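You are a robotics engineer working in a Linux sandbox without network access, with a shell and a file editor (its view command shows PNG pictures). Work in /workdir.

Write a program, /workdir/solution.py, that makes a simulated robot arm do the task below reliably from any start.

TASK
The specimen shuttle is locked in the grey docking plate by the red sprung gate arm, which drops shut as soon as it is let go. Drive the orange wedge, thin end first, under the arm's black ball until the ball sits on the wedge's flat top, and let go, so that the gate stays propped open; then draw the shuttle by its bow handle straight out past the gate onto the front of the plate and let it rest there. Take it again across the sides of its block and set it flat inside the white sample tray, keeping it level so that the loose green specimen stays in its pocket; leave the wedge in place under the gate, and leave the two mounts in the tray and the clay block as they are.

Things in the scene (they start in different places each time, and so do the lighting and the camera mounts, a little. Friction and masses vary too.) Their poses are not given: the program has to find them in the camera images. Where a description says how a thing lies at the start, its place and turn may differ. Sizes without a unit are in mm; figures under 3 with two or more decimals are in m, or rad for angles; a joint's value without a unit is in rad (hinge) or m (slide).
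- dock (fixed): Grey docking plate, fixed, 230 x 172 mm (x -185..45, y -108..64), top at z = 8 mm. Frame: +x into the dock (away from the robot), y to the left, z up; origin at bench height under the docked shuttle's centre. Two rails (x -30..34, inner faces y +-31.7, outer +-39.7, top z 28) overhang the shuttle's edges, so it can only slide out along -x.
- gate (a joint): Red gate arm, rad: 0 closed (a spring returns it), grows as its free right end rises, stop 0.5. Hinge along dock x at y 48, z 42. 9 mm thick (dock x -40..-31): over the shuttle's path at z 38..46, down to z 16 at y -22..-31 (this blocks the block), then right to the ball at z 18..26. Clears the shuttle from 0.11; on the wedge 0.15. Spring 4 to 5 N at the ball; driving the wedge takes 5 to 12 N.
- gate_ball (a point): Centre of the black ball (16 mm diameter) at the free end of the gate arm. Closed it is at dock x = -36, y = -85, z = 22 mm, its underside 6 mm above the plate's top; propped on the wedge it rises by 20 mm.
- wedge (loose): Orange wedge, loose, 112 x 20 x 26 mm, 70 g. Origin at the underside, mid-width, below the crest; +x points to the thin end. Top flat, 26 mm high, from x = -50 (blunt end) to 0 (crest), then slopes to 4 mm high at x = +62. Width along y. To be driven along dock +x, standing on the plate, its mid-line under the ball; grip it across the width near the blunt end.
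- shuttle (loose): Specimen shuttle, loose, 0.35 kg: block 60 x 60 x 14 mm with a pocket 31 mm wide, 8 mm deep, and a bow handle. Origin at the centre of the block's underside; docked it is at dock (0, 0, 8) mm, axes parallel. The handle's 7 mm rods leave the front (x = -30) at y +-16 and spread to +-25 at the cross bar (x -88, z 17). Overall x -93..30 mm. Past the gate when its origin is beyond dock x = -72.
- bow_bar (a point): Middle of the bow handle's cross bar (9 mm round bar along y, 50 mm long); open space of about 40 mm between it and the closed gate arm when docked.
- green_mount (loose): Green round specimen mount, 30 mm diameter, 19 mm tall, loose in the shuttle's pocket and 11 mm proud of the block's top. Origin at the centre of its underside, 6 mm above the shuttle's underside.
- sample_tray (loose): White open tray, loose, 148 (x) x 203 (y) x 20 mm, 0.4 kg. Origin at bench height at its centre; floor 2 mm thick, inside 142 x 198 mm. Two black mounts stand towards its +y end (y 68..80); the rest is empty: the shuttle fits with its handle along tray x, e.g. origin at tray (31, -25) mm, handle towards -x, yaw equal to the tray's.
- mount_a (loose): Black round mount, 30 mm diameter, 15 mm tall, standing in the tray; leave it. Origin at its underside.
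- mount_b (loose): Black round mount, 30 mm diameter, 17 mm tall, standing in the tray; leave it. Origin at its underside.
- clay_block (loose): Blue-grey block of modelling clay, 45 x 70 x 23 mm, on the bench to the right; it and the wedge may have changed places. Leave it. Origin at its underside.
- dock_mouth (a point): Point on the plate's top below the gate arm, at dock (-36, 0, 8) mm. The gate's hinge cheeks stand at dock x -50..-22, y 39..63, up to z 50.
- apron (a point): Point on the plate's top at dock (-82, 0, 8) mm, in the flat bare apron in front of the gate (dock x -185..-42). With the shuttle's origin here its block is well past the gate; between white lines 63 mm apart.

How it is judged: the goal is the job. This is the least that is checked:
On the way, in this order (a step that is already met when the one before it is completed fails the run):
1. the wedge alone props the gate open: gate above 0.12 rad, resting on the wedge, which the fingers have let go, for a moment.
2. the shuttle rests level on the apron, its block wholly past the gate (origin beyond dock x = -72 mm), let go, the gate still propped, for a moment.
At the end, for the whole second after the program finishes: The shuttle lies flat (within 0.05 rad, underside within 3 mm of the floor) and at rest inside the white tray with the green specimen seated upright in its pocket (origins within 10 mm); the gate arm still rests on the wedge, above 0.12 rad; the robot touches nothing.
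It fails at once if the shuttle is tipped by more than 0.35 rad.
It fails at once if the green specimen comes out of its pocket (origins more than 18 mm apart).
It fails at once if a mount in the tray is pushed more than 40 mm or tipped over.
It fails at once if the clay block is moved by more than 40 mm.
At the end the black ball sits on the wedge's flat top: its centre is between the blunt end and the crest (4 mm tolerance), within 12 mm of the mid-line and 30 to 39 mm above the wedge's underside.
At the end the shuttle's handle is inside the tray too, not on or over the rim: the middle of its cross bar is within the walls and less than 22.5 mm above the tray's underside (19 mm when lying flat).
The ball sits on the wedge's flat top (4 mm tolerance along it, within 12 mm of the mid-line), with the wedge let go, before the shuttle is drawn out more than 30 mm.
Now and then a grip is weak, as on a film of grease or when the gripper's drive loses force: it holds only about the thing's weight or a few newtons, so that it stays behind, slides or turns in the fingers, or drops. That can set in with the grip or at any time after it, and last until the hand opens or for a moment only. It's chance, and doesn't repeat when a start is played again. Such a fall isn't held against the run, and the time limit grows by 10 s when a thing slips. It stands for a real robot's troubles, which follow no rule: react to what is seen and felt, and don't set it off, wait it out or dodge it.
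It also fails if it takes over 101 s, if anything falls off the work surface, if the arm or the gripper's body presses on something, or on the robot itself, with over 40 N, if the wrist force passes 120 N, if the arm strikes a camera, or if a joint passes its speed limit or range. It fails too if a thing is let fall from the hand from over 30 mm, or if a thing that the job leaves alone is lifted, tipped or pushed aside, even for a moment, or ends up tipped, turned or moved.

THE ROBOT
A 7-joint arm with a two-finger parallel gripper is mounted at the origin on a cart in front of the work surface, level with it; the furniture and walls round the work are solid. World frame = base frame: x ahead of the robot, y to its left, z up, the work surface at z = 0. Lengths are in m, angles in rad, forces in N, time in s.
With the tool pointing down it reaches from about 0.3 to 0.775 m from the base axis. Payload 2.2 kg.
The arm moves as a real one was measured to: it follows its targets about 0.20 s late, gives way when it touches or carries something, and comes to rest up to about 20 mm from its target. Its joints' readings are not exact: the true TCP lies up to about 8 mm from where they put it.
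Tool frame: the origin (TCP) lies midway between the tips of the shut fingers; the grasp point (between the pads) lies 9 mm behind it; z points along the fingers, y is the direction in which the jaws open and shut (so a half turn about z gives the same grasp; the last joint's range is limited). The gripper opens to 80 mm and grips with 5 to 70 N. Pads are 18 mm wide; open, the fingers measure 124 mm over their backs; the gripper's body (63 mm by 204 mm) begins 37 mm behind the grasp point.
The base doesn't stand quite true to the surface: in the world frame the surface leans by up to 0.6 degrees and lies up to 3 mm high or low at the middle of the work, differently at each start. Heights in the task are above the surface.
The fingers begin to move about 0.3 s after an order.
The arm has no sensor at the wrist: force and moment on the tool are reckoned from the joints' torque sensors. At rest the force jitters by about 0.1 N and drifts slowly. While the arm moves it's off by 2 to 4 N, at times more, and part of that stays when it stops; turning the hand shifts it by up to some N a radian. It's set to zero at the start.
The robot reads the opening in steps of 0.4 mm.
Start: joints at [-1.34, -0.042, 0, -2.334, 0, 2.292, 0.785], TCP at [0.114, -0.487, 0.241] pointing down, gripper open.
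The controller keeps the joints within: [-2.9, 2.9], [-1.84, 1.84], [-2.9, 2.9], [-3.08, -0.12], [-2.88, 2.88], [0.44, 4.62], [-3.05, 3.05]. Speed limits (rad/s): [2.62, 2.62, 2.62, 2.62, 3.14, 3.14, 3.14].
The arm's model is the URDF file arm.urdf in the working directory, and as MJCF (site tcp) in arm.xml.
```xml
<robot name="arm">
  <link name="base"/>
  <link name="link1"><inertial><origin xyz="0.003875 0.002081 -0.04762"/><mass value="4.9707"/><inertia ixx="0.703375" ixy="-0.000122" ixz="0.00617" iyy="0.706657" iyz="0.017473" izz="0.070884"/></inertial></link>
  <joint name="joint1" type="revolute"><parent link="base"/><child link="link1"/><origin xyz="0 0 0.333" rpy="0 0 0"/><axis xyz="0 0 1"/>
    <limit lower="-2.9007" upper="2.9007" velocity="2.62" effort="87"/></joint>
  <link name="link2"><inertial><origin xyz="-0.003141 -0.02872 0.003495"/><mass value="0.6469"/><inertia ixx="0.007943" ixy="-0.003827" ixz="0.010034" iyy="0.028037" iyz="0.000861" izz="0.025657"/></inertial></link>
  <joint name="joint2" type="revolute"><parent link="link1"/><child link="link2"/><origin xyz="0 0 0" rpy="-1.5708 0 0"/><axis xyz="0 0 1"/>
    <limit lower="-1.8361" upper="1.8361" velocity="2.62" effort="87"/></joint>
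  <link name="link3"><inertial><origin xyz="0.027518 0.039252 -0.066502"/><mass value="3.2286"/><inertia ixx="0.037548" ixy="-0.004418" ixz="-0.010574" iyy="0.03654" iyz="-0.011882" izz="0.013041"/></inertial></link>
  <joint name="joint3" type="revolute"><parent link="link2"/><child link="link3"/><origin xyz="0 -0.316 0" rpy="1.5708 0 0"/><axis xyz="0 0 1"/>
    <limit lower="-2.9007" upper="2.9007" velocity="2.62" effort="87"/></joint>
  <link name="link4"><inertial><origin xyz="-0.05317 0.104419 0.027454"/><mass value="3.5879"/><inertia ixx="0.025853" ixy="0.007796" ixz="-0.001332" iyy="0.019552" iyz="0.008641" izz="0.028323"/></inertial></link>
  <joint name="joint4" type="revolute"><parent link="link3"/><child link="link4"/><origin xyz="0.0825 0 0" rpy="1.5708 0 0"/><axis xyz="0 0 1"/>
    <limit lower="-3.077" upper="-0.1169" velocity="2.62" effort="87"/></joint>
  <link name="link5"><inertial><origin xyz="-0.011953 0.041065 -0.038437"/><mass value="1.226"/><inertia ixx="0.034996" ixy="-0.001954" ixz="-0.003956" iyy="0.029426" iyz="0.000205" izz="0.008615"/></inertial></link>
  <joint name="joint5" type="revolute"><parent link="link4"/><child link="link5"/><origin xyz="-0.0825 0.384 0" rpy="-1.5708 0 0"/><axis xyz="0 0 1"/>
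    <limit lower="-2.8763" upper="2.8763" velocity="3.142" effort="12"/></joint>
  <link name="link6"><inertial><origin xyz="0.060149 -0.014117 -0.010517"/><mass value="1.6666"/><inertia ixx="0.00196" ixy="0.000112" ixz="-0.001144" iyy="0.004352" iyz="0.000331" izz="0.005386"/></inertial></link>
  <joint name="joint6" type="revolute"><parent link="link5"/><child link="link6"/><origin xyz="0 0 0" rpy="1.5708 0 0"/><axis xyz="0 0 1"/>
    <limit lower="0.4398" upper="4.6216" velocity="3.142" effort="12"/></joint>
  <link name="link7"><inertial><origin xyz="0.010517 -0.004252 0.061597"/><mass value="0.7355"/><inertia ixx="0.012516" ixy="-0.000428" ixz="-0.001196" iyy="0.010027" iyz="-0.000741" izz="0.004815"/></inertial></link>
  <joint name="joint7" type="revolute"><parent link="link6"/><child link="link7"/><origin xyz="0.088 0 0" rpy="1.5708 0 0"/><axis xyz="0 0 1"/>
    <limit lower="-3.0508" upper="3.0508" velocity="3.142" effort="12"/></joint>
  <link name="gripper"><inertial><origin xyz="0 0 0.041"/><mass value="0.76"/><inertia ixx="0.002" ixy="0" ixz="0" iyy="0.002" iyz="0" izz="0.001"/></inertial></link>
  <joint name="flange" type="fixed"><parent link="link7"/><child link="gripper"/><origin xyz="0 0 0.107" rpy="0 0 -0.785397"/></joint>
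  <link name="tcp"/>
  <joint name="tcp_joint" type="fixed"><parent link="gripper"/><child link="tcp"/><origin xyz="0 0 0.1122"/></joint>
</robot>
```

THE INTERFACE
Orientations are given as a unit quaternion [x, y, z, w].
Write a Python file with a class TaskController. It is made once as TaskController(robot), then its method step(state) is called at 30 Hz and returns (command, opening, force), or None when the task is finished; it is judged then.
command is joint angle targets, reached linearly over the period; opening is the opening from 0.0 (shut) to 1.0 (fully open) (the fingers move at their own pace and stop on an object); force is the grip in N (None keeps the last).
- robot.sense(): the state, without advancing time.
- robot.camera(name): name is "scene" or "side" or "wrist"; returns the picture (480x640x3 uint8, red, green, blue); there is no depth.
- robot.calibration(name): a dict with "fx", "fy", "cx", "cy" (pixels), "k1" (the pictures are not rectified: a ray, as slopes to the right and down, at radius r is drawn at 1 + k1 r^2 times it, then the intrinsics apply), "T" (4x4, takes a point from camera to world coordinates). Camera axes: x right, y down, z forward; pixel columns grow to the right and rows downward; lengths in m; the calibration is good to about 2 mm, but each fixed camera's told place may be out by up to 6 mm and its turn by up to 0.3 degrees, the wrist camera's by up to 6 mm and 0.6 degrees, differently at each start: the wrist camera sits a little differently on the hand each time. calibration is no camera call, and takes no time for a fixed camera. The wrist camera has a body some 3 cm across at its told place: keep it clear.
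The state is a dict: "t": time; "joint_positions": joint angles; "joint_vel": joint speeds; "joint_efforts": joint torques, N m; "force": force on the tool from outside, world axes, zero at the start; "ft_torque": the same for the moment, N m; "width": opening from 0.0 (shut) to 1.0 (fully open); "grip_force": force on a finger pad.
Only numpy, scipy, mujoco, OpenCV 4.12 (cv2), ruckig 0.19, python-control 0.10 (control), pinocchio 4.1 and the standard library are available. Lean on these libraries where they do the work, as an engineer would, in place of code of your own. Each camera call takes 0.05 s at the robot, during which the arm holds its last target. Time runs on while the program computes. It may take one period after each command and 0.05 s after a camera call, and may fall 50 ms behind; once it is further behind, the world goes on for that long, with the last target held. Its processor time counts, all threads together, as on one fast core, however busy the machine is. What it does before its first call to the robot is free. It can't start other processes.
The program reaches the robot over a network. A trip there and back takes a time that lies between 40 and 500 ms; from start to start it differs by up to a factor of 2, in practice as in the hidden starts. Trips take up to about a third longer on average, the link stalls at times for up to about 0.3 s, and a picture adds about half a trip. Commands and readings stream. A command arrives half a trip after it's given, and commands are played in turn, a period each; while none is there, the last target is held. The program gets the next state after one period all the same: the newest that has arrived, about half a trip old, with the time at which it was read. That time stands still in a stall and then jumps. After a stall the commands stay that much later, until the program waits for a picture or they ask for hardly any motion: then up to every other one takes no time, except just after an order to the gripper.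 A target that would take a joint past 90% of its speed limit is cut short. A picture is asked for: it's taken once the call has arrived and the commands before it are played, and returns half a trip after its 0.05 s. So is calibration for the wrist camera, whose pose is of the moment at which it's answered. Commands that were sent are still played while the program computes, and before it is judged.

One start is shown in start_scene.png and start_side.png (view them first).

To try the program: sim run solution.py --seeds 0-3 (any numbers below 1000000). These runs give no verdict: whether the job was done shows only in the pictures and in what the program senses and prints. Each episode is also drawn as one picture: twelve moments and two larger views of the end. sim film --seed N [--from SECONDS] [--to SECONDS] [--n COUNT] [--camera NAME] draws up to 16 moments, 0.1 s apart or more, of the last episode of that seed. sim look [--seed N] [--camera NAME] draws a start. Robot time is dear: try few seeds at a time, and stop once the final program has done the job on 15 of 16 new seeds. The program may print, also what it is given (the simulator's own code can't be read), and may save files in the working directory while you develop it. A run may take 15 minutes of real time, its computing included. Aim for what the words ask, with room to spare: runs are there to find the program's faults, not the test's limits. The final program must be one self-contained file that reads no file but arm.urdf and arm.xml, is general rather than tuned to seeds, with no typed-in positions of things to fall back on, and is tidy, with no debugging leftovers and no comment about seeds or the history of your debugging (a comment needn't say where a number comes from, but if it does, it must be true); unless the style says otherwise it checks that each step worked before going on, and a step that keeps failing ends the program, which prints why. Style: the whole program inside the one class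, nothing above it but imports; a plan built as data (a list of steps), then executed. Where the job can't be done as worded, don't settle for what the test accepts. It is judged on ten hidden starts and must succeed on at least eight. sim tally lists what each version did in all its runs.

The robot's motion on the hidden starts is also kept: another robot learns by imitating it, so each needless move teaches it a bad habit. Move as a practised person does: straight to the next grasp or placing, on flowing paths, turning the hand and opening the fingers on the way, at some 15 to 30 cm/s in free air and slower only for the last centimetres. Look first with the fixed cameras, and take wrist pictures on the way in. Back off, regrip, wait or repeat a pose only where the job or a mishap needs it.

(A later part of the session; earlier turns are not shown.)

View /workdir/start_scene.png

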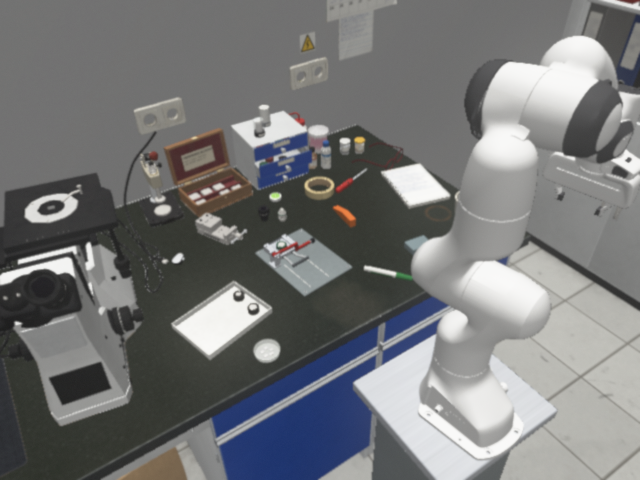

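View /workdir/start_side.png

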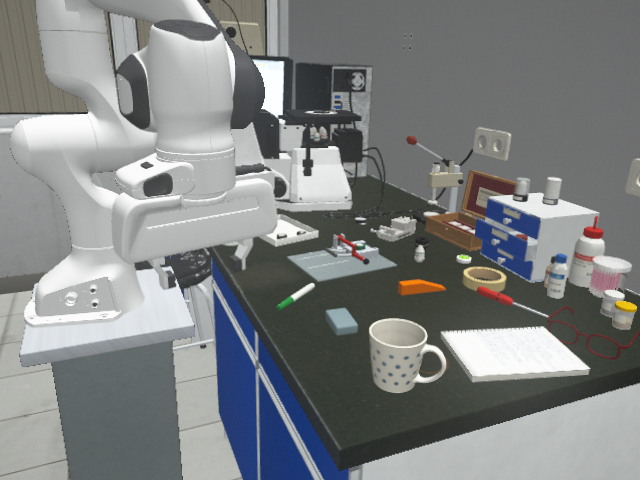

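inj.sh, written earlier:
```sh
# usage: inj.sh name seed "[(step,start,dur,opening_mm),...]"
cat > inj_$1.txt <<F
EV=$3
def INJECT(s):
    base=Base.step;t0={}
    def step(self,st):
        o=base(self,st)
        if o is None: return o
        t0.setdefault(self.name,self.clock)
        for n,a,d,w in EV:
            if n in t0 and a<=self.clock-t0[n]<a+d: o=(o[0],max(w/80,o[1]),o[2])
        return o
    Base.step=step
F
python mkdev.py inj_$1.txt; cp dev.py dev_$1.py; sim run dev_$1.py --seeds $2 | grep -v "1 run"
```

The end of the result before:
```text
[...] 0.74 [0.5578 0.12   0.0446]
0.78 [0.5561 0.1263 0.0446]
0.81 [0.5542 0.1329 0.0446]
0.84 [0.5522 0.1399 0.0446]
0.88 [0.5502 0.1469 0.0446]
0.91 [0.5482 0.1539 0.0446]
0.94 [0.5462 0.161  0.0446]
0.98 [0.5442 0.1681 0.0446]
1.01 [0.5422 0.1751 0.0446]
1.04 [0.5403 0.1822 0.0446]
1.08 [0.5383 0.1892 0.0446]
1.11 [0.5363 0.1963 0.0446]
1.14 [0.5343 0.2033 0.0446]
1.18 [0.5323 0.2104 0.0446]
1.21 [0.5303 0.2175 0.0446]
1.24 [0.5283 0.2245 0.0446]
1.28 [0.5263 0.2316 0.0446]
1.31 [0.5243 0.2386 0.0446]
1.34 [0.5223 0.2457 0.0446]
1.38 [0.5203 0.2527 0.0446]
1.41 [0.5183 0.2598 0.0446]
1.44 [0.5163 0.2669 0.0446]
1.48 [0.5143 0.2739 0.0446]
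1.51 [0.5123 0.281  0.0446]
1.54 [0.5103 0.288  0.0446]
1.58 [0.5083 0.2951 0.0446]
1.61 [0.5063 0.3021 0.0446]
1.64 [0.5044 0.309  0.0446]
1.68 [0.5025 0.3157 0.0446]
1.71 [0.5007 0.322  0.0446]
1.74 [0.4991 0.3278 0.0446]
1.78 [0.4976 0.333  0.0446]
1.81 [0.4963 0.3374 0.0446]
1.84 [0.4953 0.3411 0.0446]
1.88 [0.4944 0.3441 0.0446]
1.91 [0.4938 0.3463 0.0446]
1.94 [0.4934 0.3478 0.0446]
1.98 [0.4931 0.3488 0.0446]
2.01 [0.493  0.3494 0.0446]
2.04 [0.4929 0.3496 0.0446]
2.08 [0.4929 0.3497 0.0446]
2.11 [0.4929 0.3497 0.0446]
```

```bash
cd /workdir && bash inj.sh a 16 "[('carry shuttle',1.17,0.15,61)]"; python show.py -1 | tail -22
```

View /workdir/m.png

```text
seed 16: ran (25.37 s, 0.47 s of it while the program computed)
  peaks (forces smoothed over 0.04 s; joint_speed as a share of its limit): {'wrist_N': 7.49, 'joint_speed': 0.46}
  printed:
    21.3 s, carry shuttle: it slipped out of the fingers
    Done at 23.9 s.
    data/r1799222630.549.pkl survey@0.0 reach wedge@1.2 grip wedge@4.1 carry wedge@6.0 drive wedge@8.6 leave wedge@11.0 grip handle@13.2 draw shuttle@14.9 grip block@17.4 carry shuttle@19.1 recover@21.3 leave shuttle@23.9
    ball in wedge [-16.5  -1.7  34.2] shuttle vs place [ -4.1 -37.2  -0.2 -49.9   2.7   6.6]
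    weak (20.8, 'carry shuttle', 0.0) (21.0, 'carry shuttle', 0.0)
    max err dict_values([0.0, 2.3, 1.3, 3.3, 2.4, 3.2, 1.0, 1.2, 1.6, 10.8, 10.6])
seed 16 drawn, picture: /workdir/pics/film_38_16.png
data/r1799222630.549.pkl 0.2717
0.9 survey 4 light [  113.3509  -482.0393   242.4978 -1342.6542     7.5288    -0.9213] 0.89
0.9 survey 1 solid [461.9941 367.9779   6.0725 235.7777   0.0003   0.0001] 1.0
0.9 survey 1 light [655.458   96.9551   8.2855 -43.2821   0.0002   0.0001] 0.93
0.9 survey 1 orange [  580.6548  -208.2239    -0.0001 -1765.2912     0.        -0.    ] 0.9
0.9 survey 1 orange [  593.8078  -205.8063     0.0005 -1796.5233     0.        -0.    ] 0.83
4.1 reach wedge 1 orange [  589.4535  -219.8193     8.2855 -1804.5913    -0.7635     2.9982] 0.92
8.6 carry wedge 1 orange [521.3609  15.8111  30.942  -44.1667  -2.0141   3.1785] 0.99
8.6 carry wedge 5 light [661.5624  91.3689   6.5933 -30.6009 -13.0042  -7.9011] 0.94
8.6 carry wedge 5 light [661.5567  91.3705   6.5677 -30.582  -12.9111  -8.1036] 0.94
13.2 leave wedge 5 light [660.9177  89.3585   5.1061 -32.2647 -10.8249 -10.7318] 0.83
13.2 leave wedge 5 light [660.9008  89.3356   5.0725 -32.6989  -9.893   -9.3859] 0.83
13.2 leave wedge 1 orange [638.5793   5.4838  13.4789 -48.455  -10.6445  -9.9016] 0.79
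17.4 draw shuttle 2 green [571.7154  94.1253  13.9541 -20.8375 -10.552   -7.0454] 1.0
23.9 recover 1 solid [469.4834 362.2794   3.6003 241.9948  -2.832   -9.1992] 0.98
23.9 recover 7 light [510.9343 308.512    6.0535 192.1131  -0.5978  -2.441 ] 0.89
23.9 recover 7 light [511.108  308.2724   6.6931 193.2856  -7.5963 -34.1959] 0.92
23.9 recover 7 light [511.1084 308.2754   6.6966 193.2877  -7.4898 -34.0806] 0.93
```

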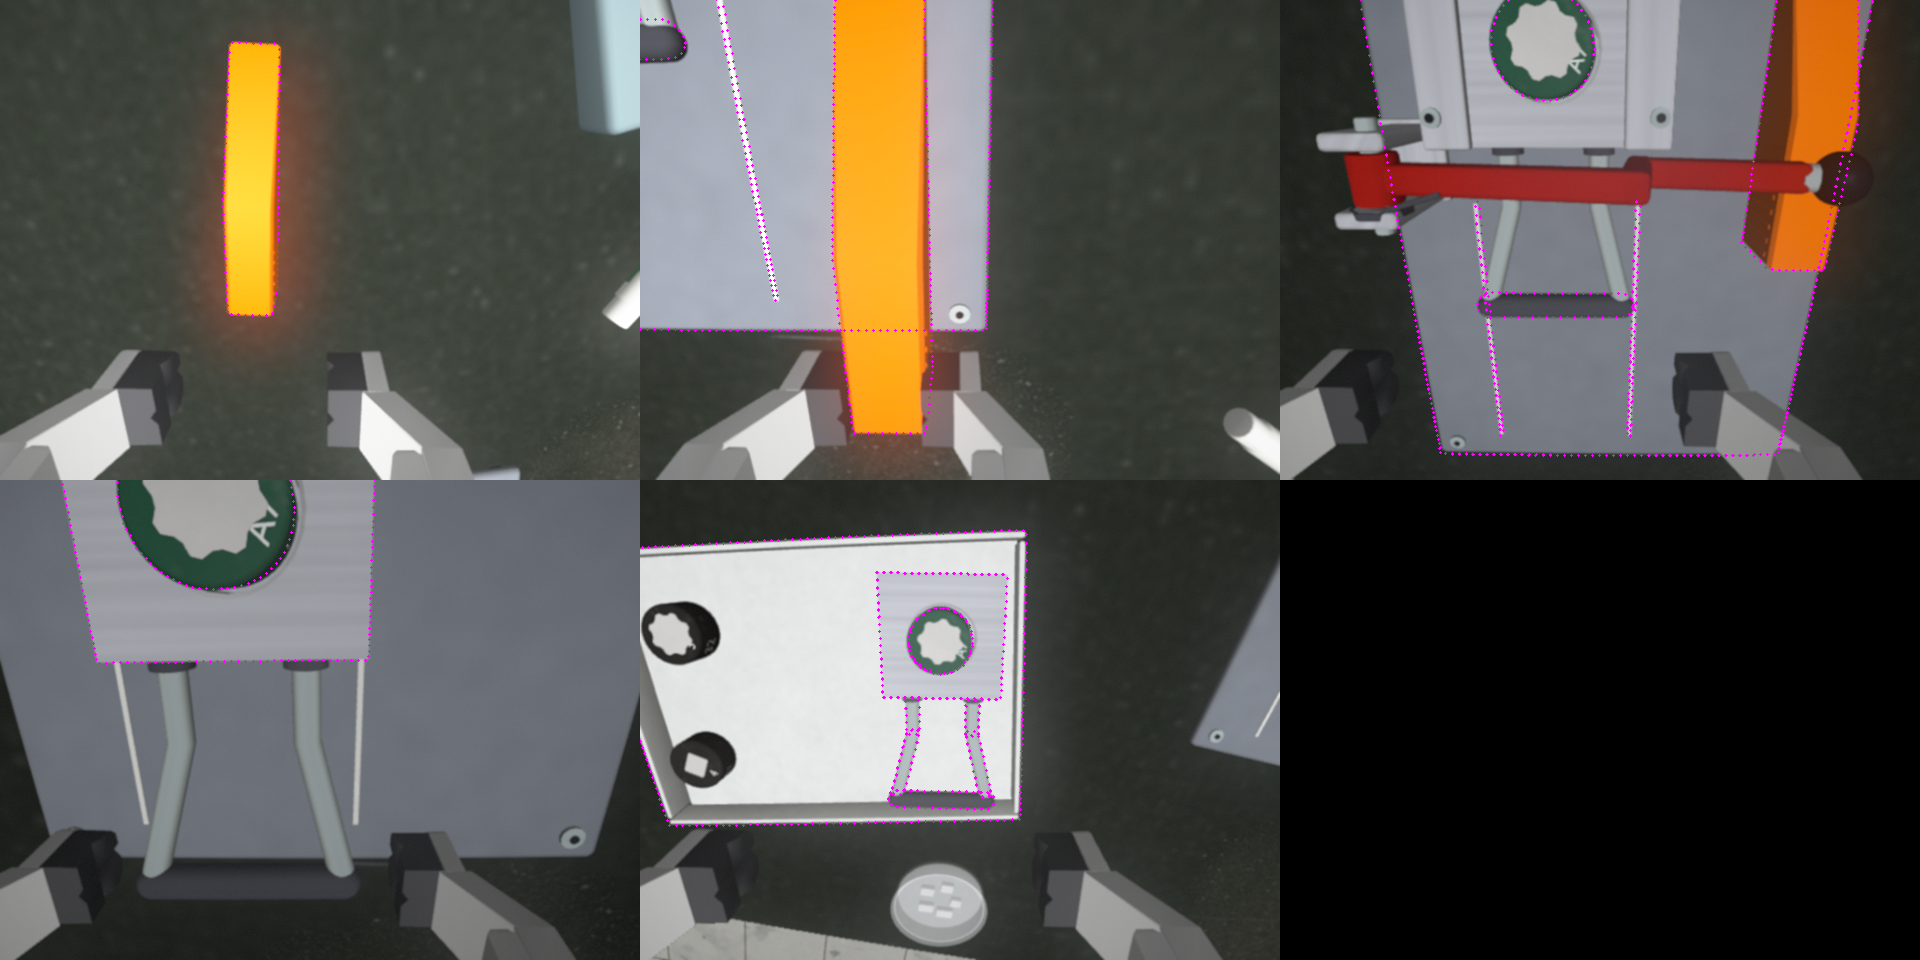

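```bash
cd /workdir && bash inj.sh a 16 "[('carry shuttle',1.02,0.15,61)]"; python show.py -1 | tail -22
```

View /workdir/m.png

```text
seed 16: ran (33.07 s, 0.58 s of it while the program computed)
  peaks (forces smoothed over 0.04 s; joint_speed as a share of its limit): {'wrist_N': 16.81, 'joint_speed': 0.54}
  printed:
    21.1 s, carry shuttle: it slipped out of the fingers
    Done at 31.6 s.
    data/r1799222675.913.pkl survey@0.0 reach wedge@1.2 grip wedge@4.1 carry wedge@6.0 drive wedge@8.6 leave wedge@11.0 grip handle@13.2 draw shuttle@14.9 grip block@17.3 carry shuttle@19.1 recover@21.1 grip block@23.8 carry shuttle@26.4 set shuttle down@28.1 leave shuttle@29.4
    ball in wedge [-16.   -1.7  34.2] shuttle vs place [  0.6  -0.3   0.1 -10.1   2.    8.4]
    weak (20.6, 'carry shuttle', 0.0) (20.8, 'carry shuttle', 0.0)
    max err dict_values([0.0, 2.3, 1.3, 3.3, 2.4, 3.2, 1.1, 1.3, 3.5, 10.8, 10.6, 2.8, 2.9])
seed 16 drawn, picture: /workdir/pics/film_39_16.png
0.9 survey 1 orange [  580.6548  -208.2239    -0.0001 -1765.2912     0.        -0.    ] 0.9
0.9 survey 1 orange [  593.8078  -205.8063     0.0005 -1796.5233     0.        -0.    ] 0.83
4.1 reach wedge 1 orange [  589.4538  -219.8138     8.29   -1804.5865    -0.7797     3.0052] 0.93
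8.6 carry wedge 1 orange [521.3175  15.811   30.9173 -43.9194  -1.9074   3.2232] 0.99
8.6 carry wedge 5 light [661.4488  91.3756   6.598  -30.5719 -13.7106  -8.5053] 0.94
8.6 carry wedge 5 light [661.4692  91.385    6.5425 -30.4879 -13.2623  -8.6668] 0.94
13.2 leave wedge 5 light [660.917   89.359    5.138  -32.383  -10.9691 -10.4971] 0.84
13.2 leave wedge 5 light [660.8959  89.3331   5.0881 -32.8353  -9.8452  -9.0396] 0.82
13.2 leave wedge 1 orange [638.0604   5.5212  13.495  -47.4093 -10.5703  -9.5473] 0.79
17.3 draw shuttle 2 green [571.7071  94.0961  13.9502 -20.1761 -10.5825  -6.8092] 1.0
23.8 recover 1 solid [469.0333 362.3353   6.0881 242.2518  -3.1239  -1.7259] 0.77
23.8 recover 7 light [527.6436 250.3621   6.7317 253.6478   0.4989  -1.0139] 0.43
23.8 recover 7 light [527.1393 252.9455  18.3243 255.4791 -31.9639 344.2253] 0.63
23.8 recover 7 light [527.1423 252.633   18.1249 250.1958 -20.6306 380.357 ] 0.8
28.1 carry shuttle 3 light [501.6511 344.4766  35.9953 248.9138   0.2291  -1.6025] 0.66
28.1 carry shuttle 3 light [501.2953 344.4553  35.9695 250.2074  12.2928  -0.6343] 0.64
28.1 carry shuttle 3 light [501.4198 344.5079  35.8798 248.9732   6.0506  -1.8743] 0.65
28.1 carry shuttle 1 solid [468.4336 362.7684   6.0384 238.1899  -1.8947   0.7738] 0.99
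31.6 leave shuttle 1 solid [469.2085 362.8875   3.7514 242.2508  -4.6989  -6.8171] 1.0
31.6 leave shuttle 7 light [506.387  346.0537   6.1985 232.1185  -2.7546   1.6348] 0.92
31.6 leave shuttle 7 light [506.4592 346.1239   6.6319 230.9622  -9.565   13.9978] 0.93
31.6 leave shuttle 7 light [506.4573 346.1272   6.6253 230.9208  -9.6129  14.3026] 0.93
```

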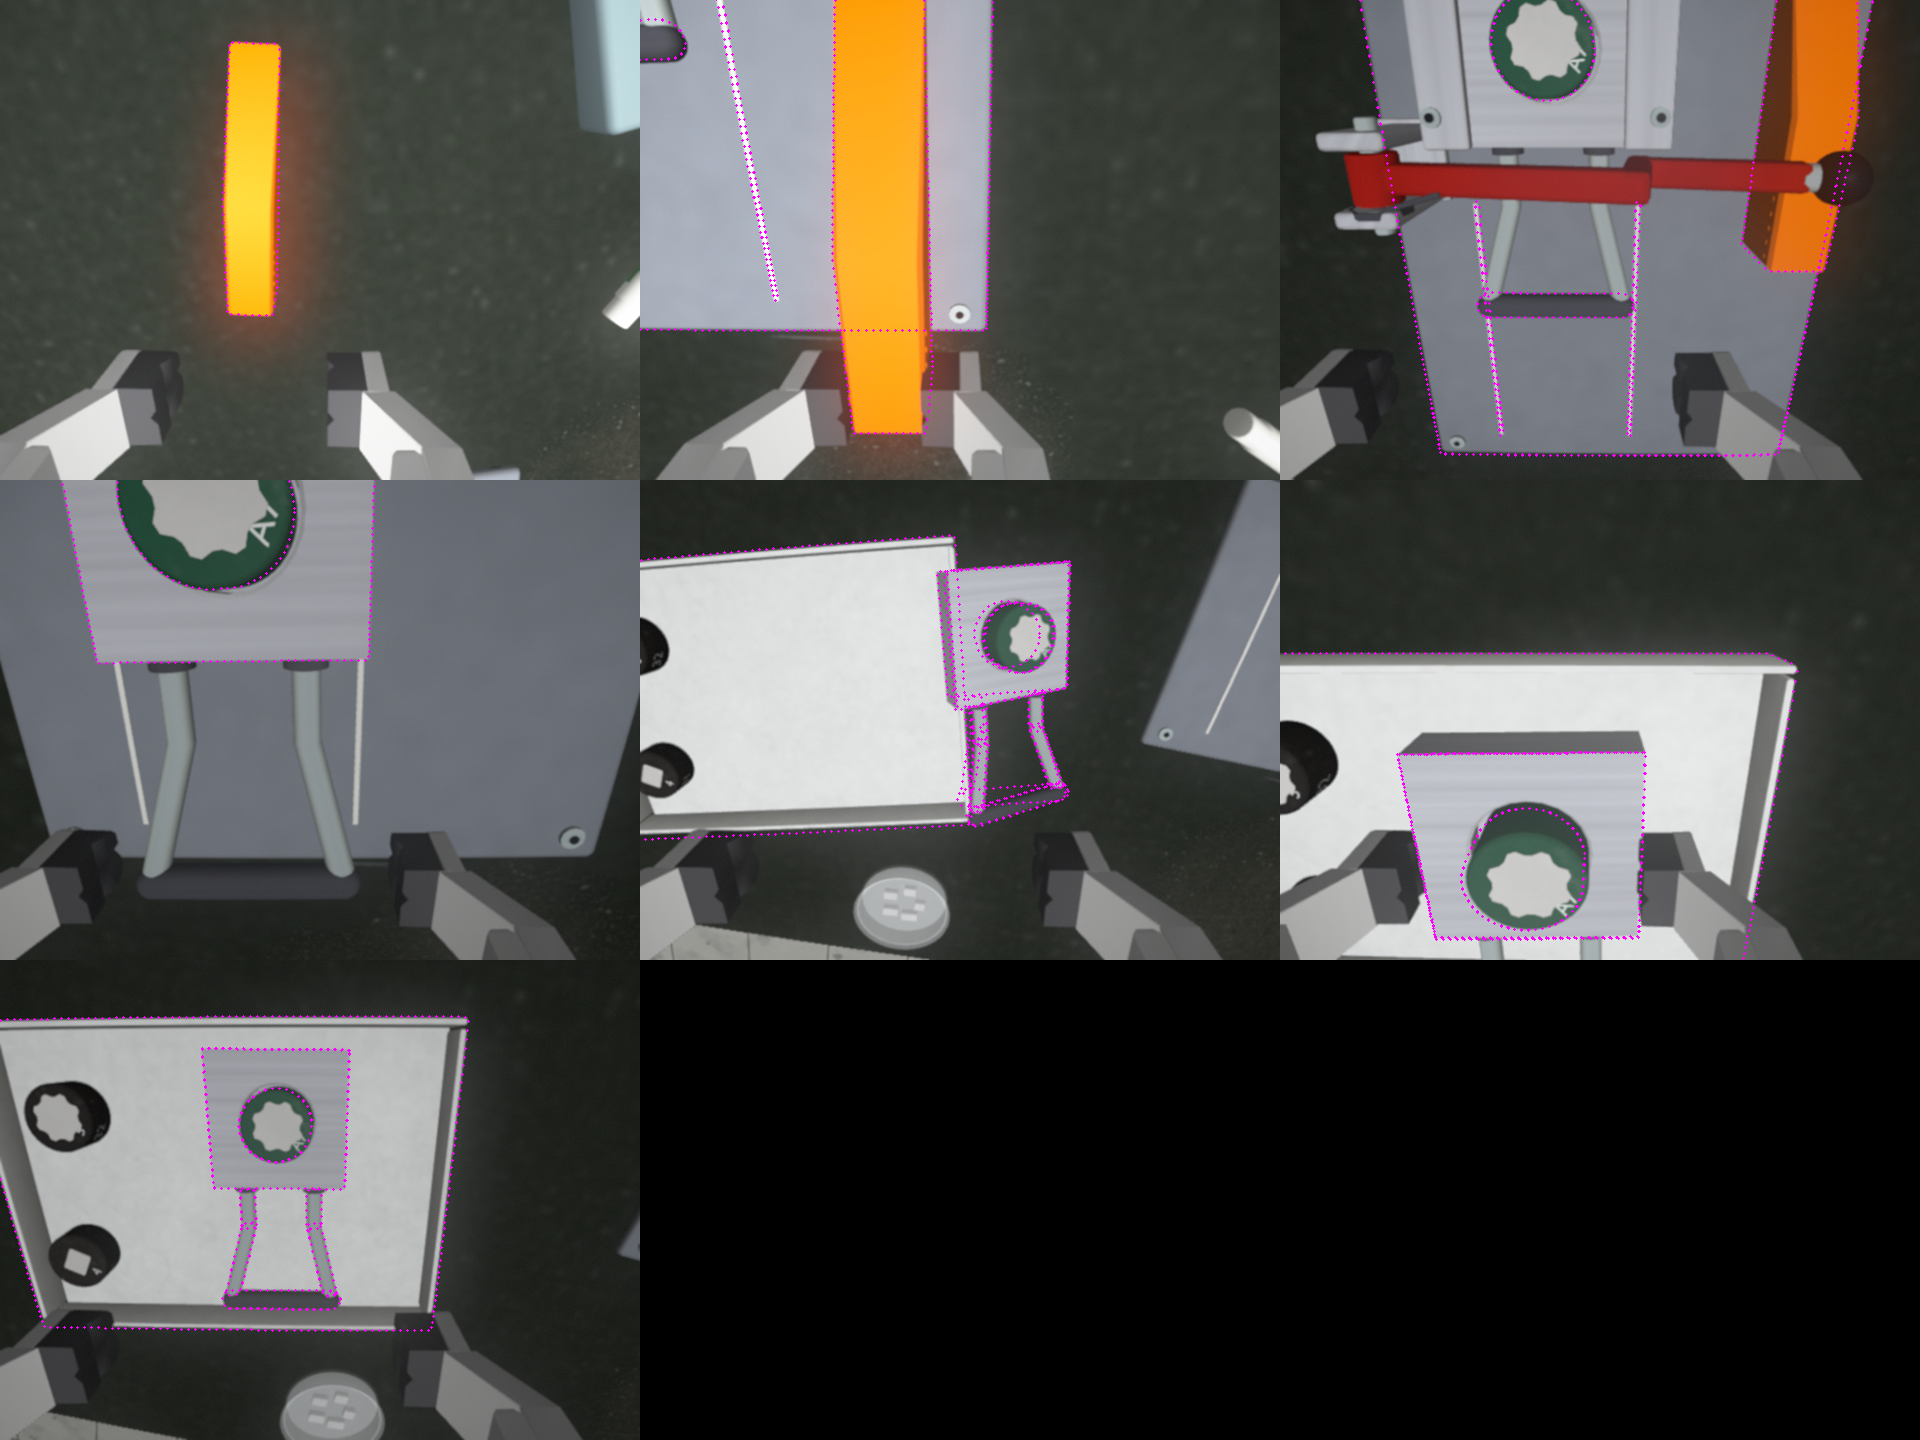

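```bash
cd /workdir && awk 'length>120{print FILENAME": "FNR": "length}' solution.py; python -m pyflakes solution.py 2>&1 | head; python - <<'E'
import re
s=open('solution.py').read()
for n in re.findall(r'def (\w+)\(',s)+re.findall(r'\b([A-Z][A-Z_]{2,})\b',s):
    if len(re.findall(r'\b'+n+r'\b',s))<2: print('once',n)
E
sim run solution.py --seeds 100-103
```

```text
solution.py: 179: 121
once __init__
once TCP
once MORPH_OPEN
once RETR_EXTERNAL
once CHAIN_APPROX_NONE
once INTER_LINEAR
once BORDER_REPLICATE
seed 100: ran (27.14 s, 0.41 s of it while the program computed)
  peaks (forces smoothed over 0.04 s; joint_speed as a share of its limit): {'wrist_N': 6.68, 'joint_speed': 0.52}
  printed:
    Done at 25.7 s.
seed 101: ran (27.04 s, 0.47 s of it while the program computed)
  peaks (forces smoothed over 0.04 s; joint_speed as a share of its limit): {'wrist_N': 7.01, 'joint_speed': 0.52}
  printed:
    Done at 25.6 s.
seed 102: ran (17.58 s, 0.29 s of it while the program computed)
  peaks (forces smoothed over 0.04 s; joint_speed as a share of its limit): {'wrist_N': 25.42, 'joint_speed': 0.47}
  printed:
    5.0 s, grip wedge: the fingers are blocked
    9.0 s, grip wedge: the fingers are blocked
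    12.5 s, grip wedge: the fingers are blocked
    16.1 s, grip wedge: the fingers are blocked
    Giving up: 'grip wedge' failed 4 times.
seed 103: ran (34.41 s, 0.52 s of it while the program computed)
  peaks (forces smoothed over 0.04 s; joint_speed as a share of its limit): {'wrist_N': 9.97, 'joint_speed': 0.36}
  printed:
    8.1 s, carry wedge: the grip went weak
    Done at 33.0 s.
seed 100 drawn, picture: /workdir/pics/film_43_100.png
seed 101 drawn, picture: /workdir/pics/film_43_101.png
seed 102 drawn, picture: /workdir/pics/film_43_102.png
seed 103 drawn, picture: /workdir/pics/film_43_103.png
4 run
```

View /workdir/pics/film_43_102.png

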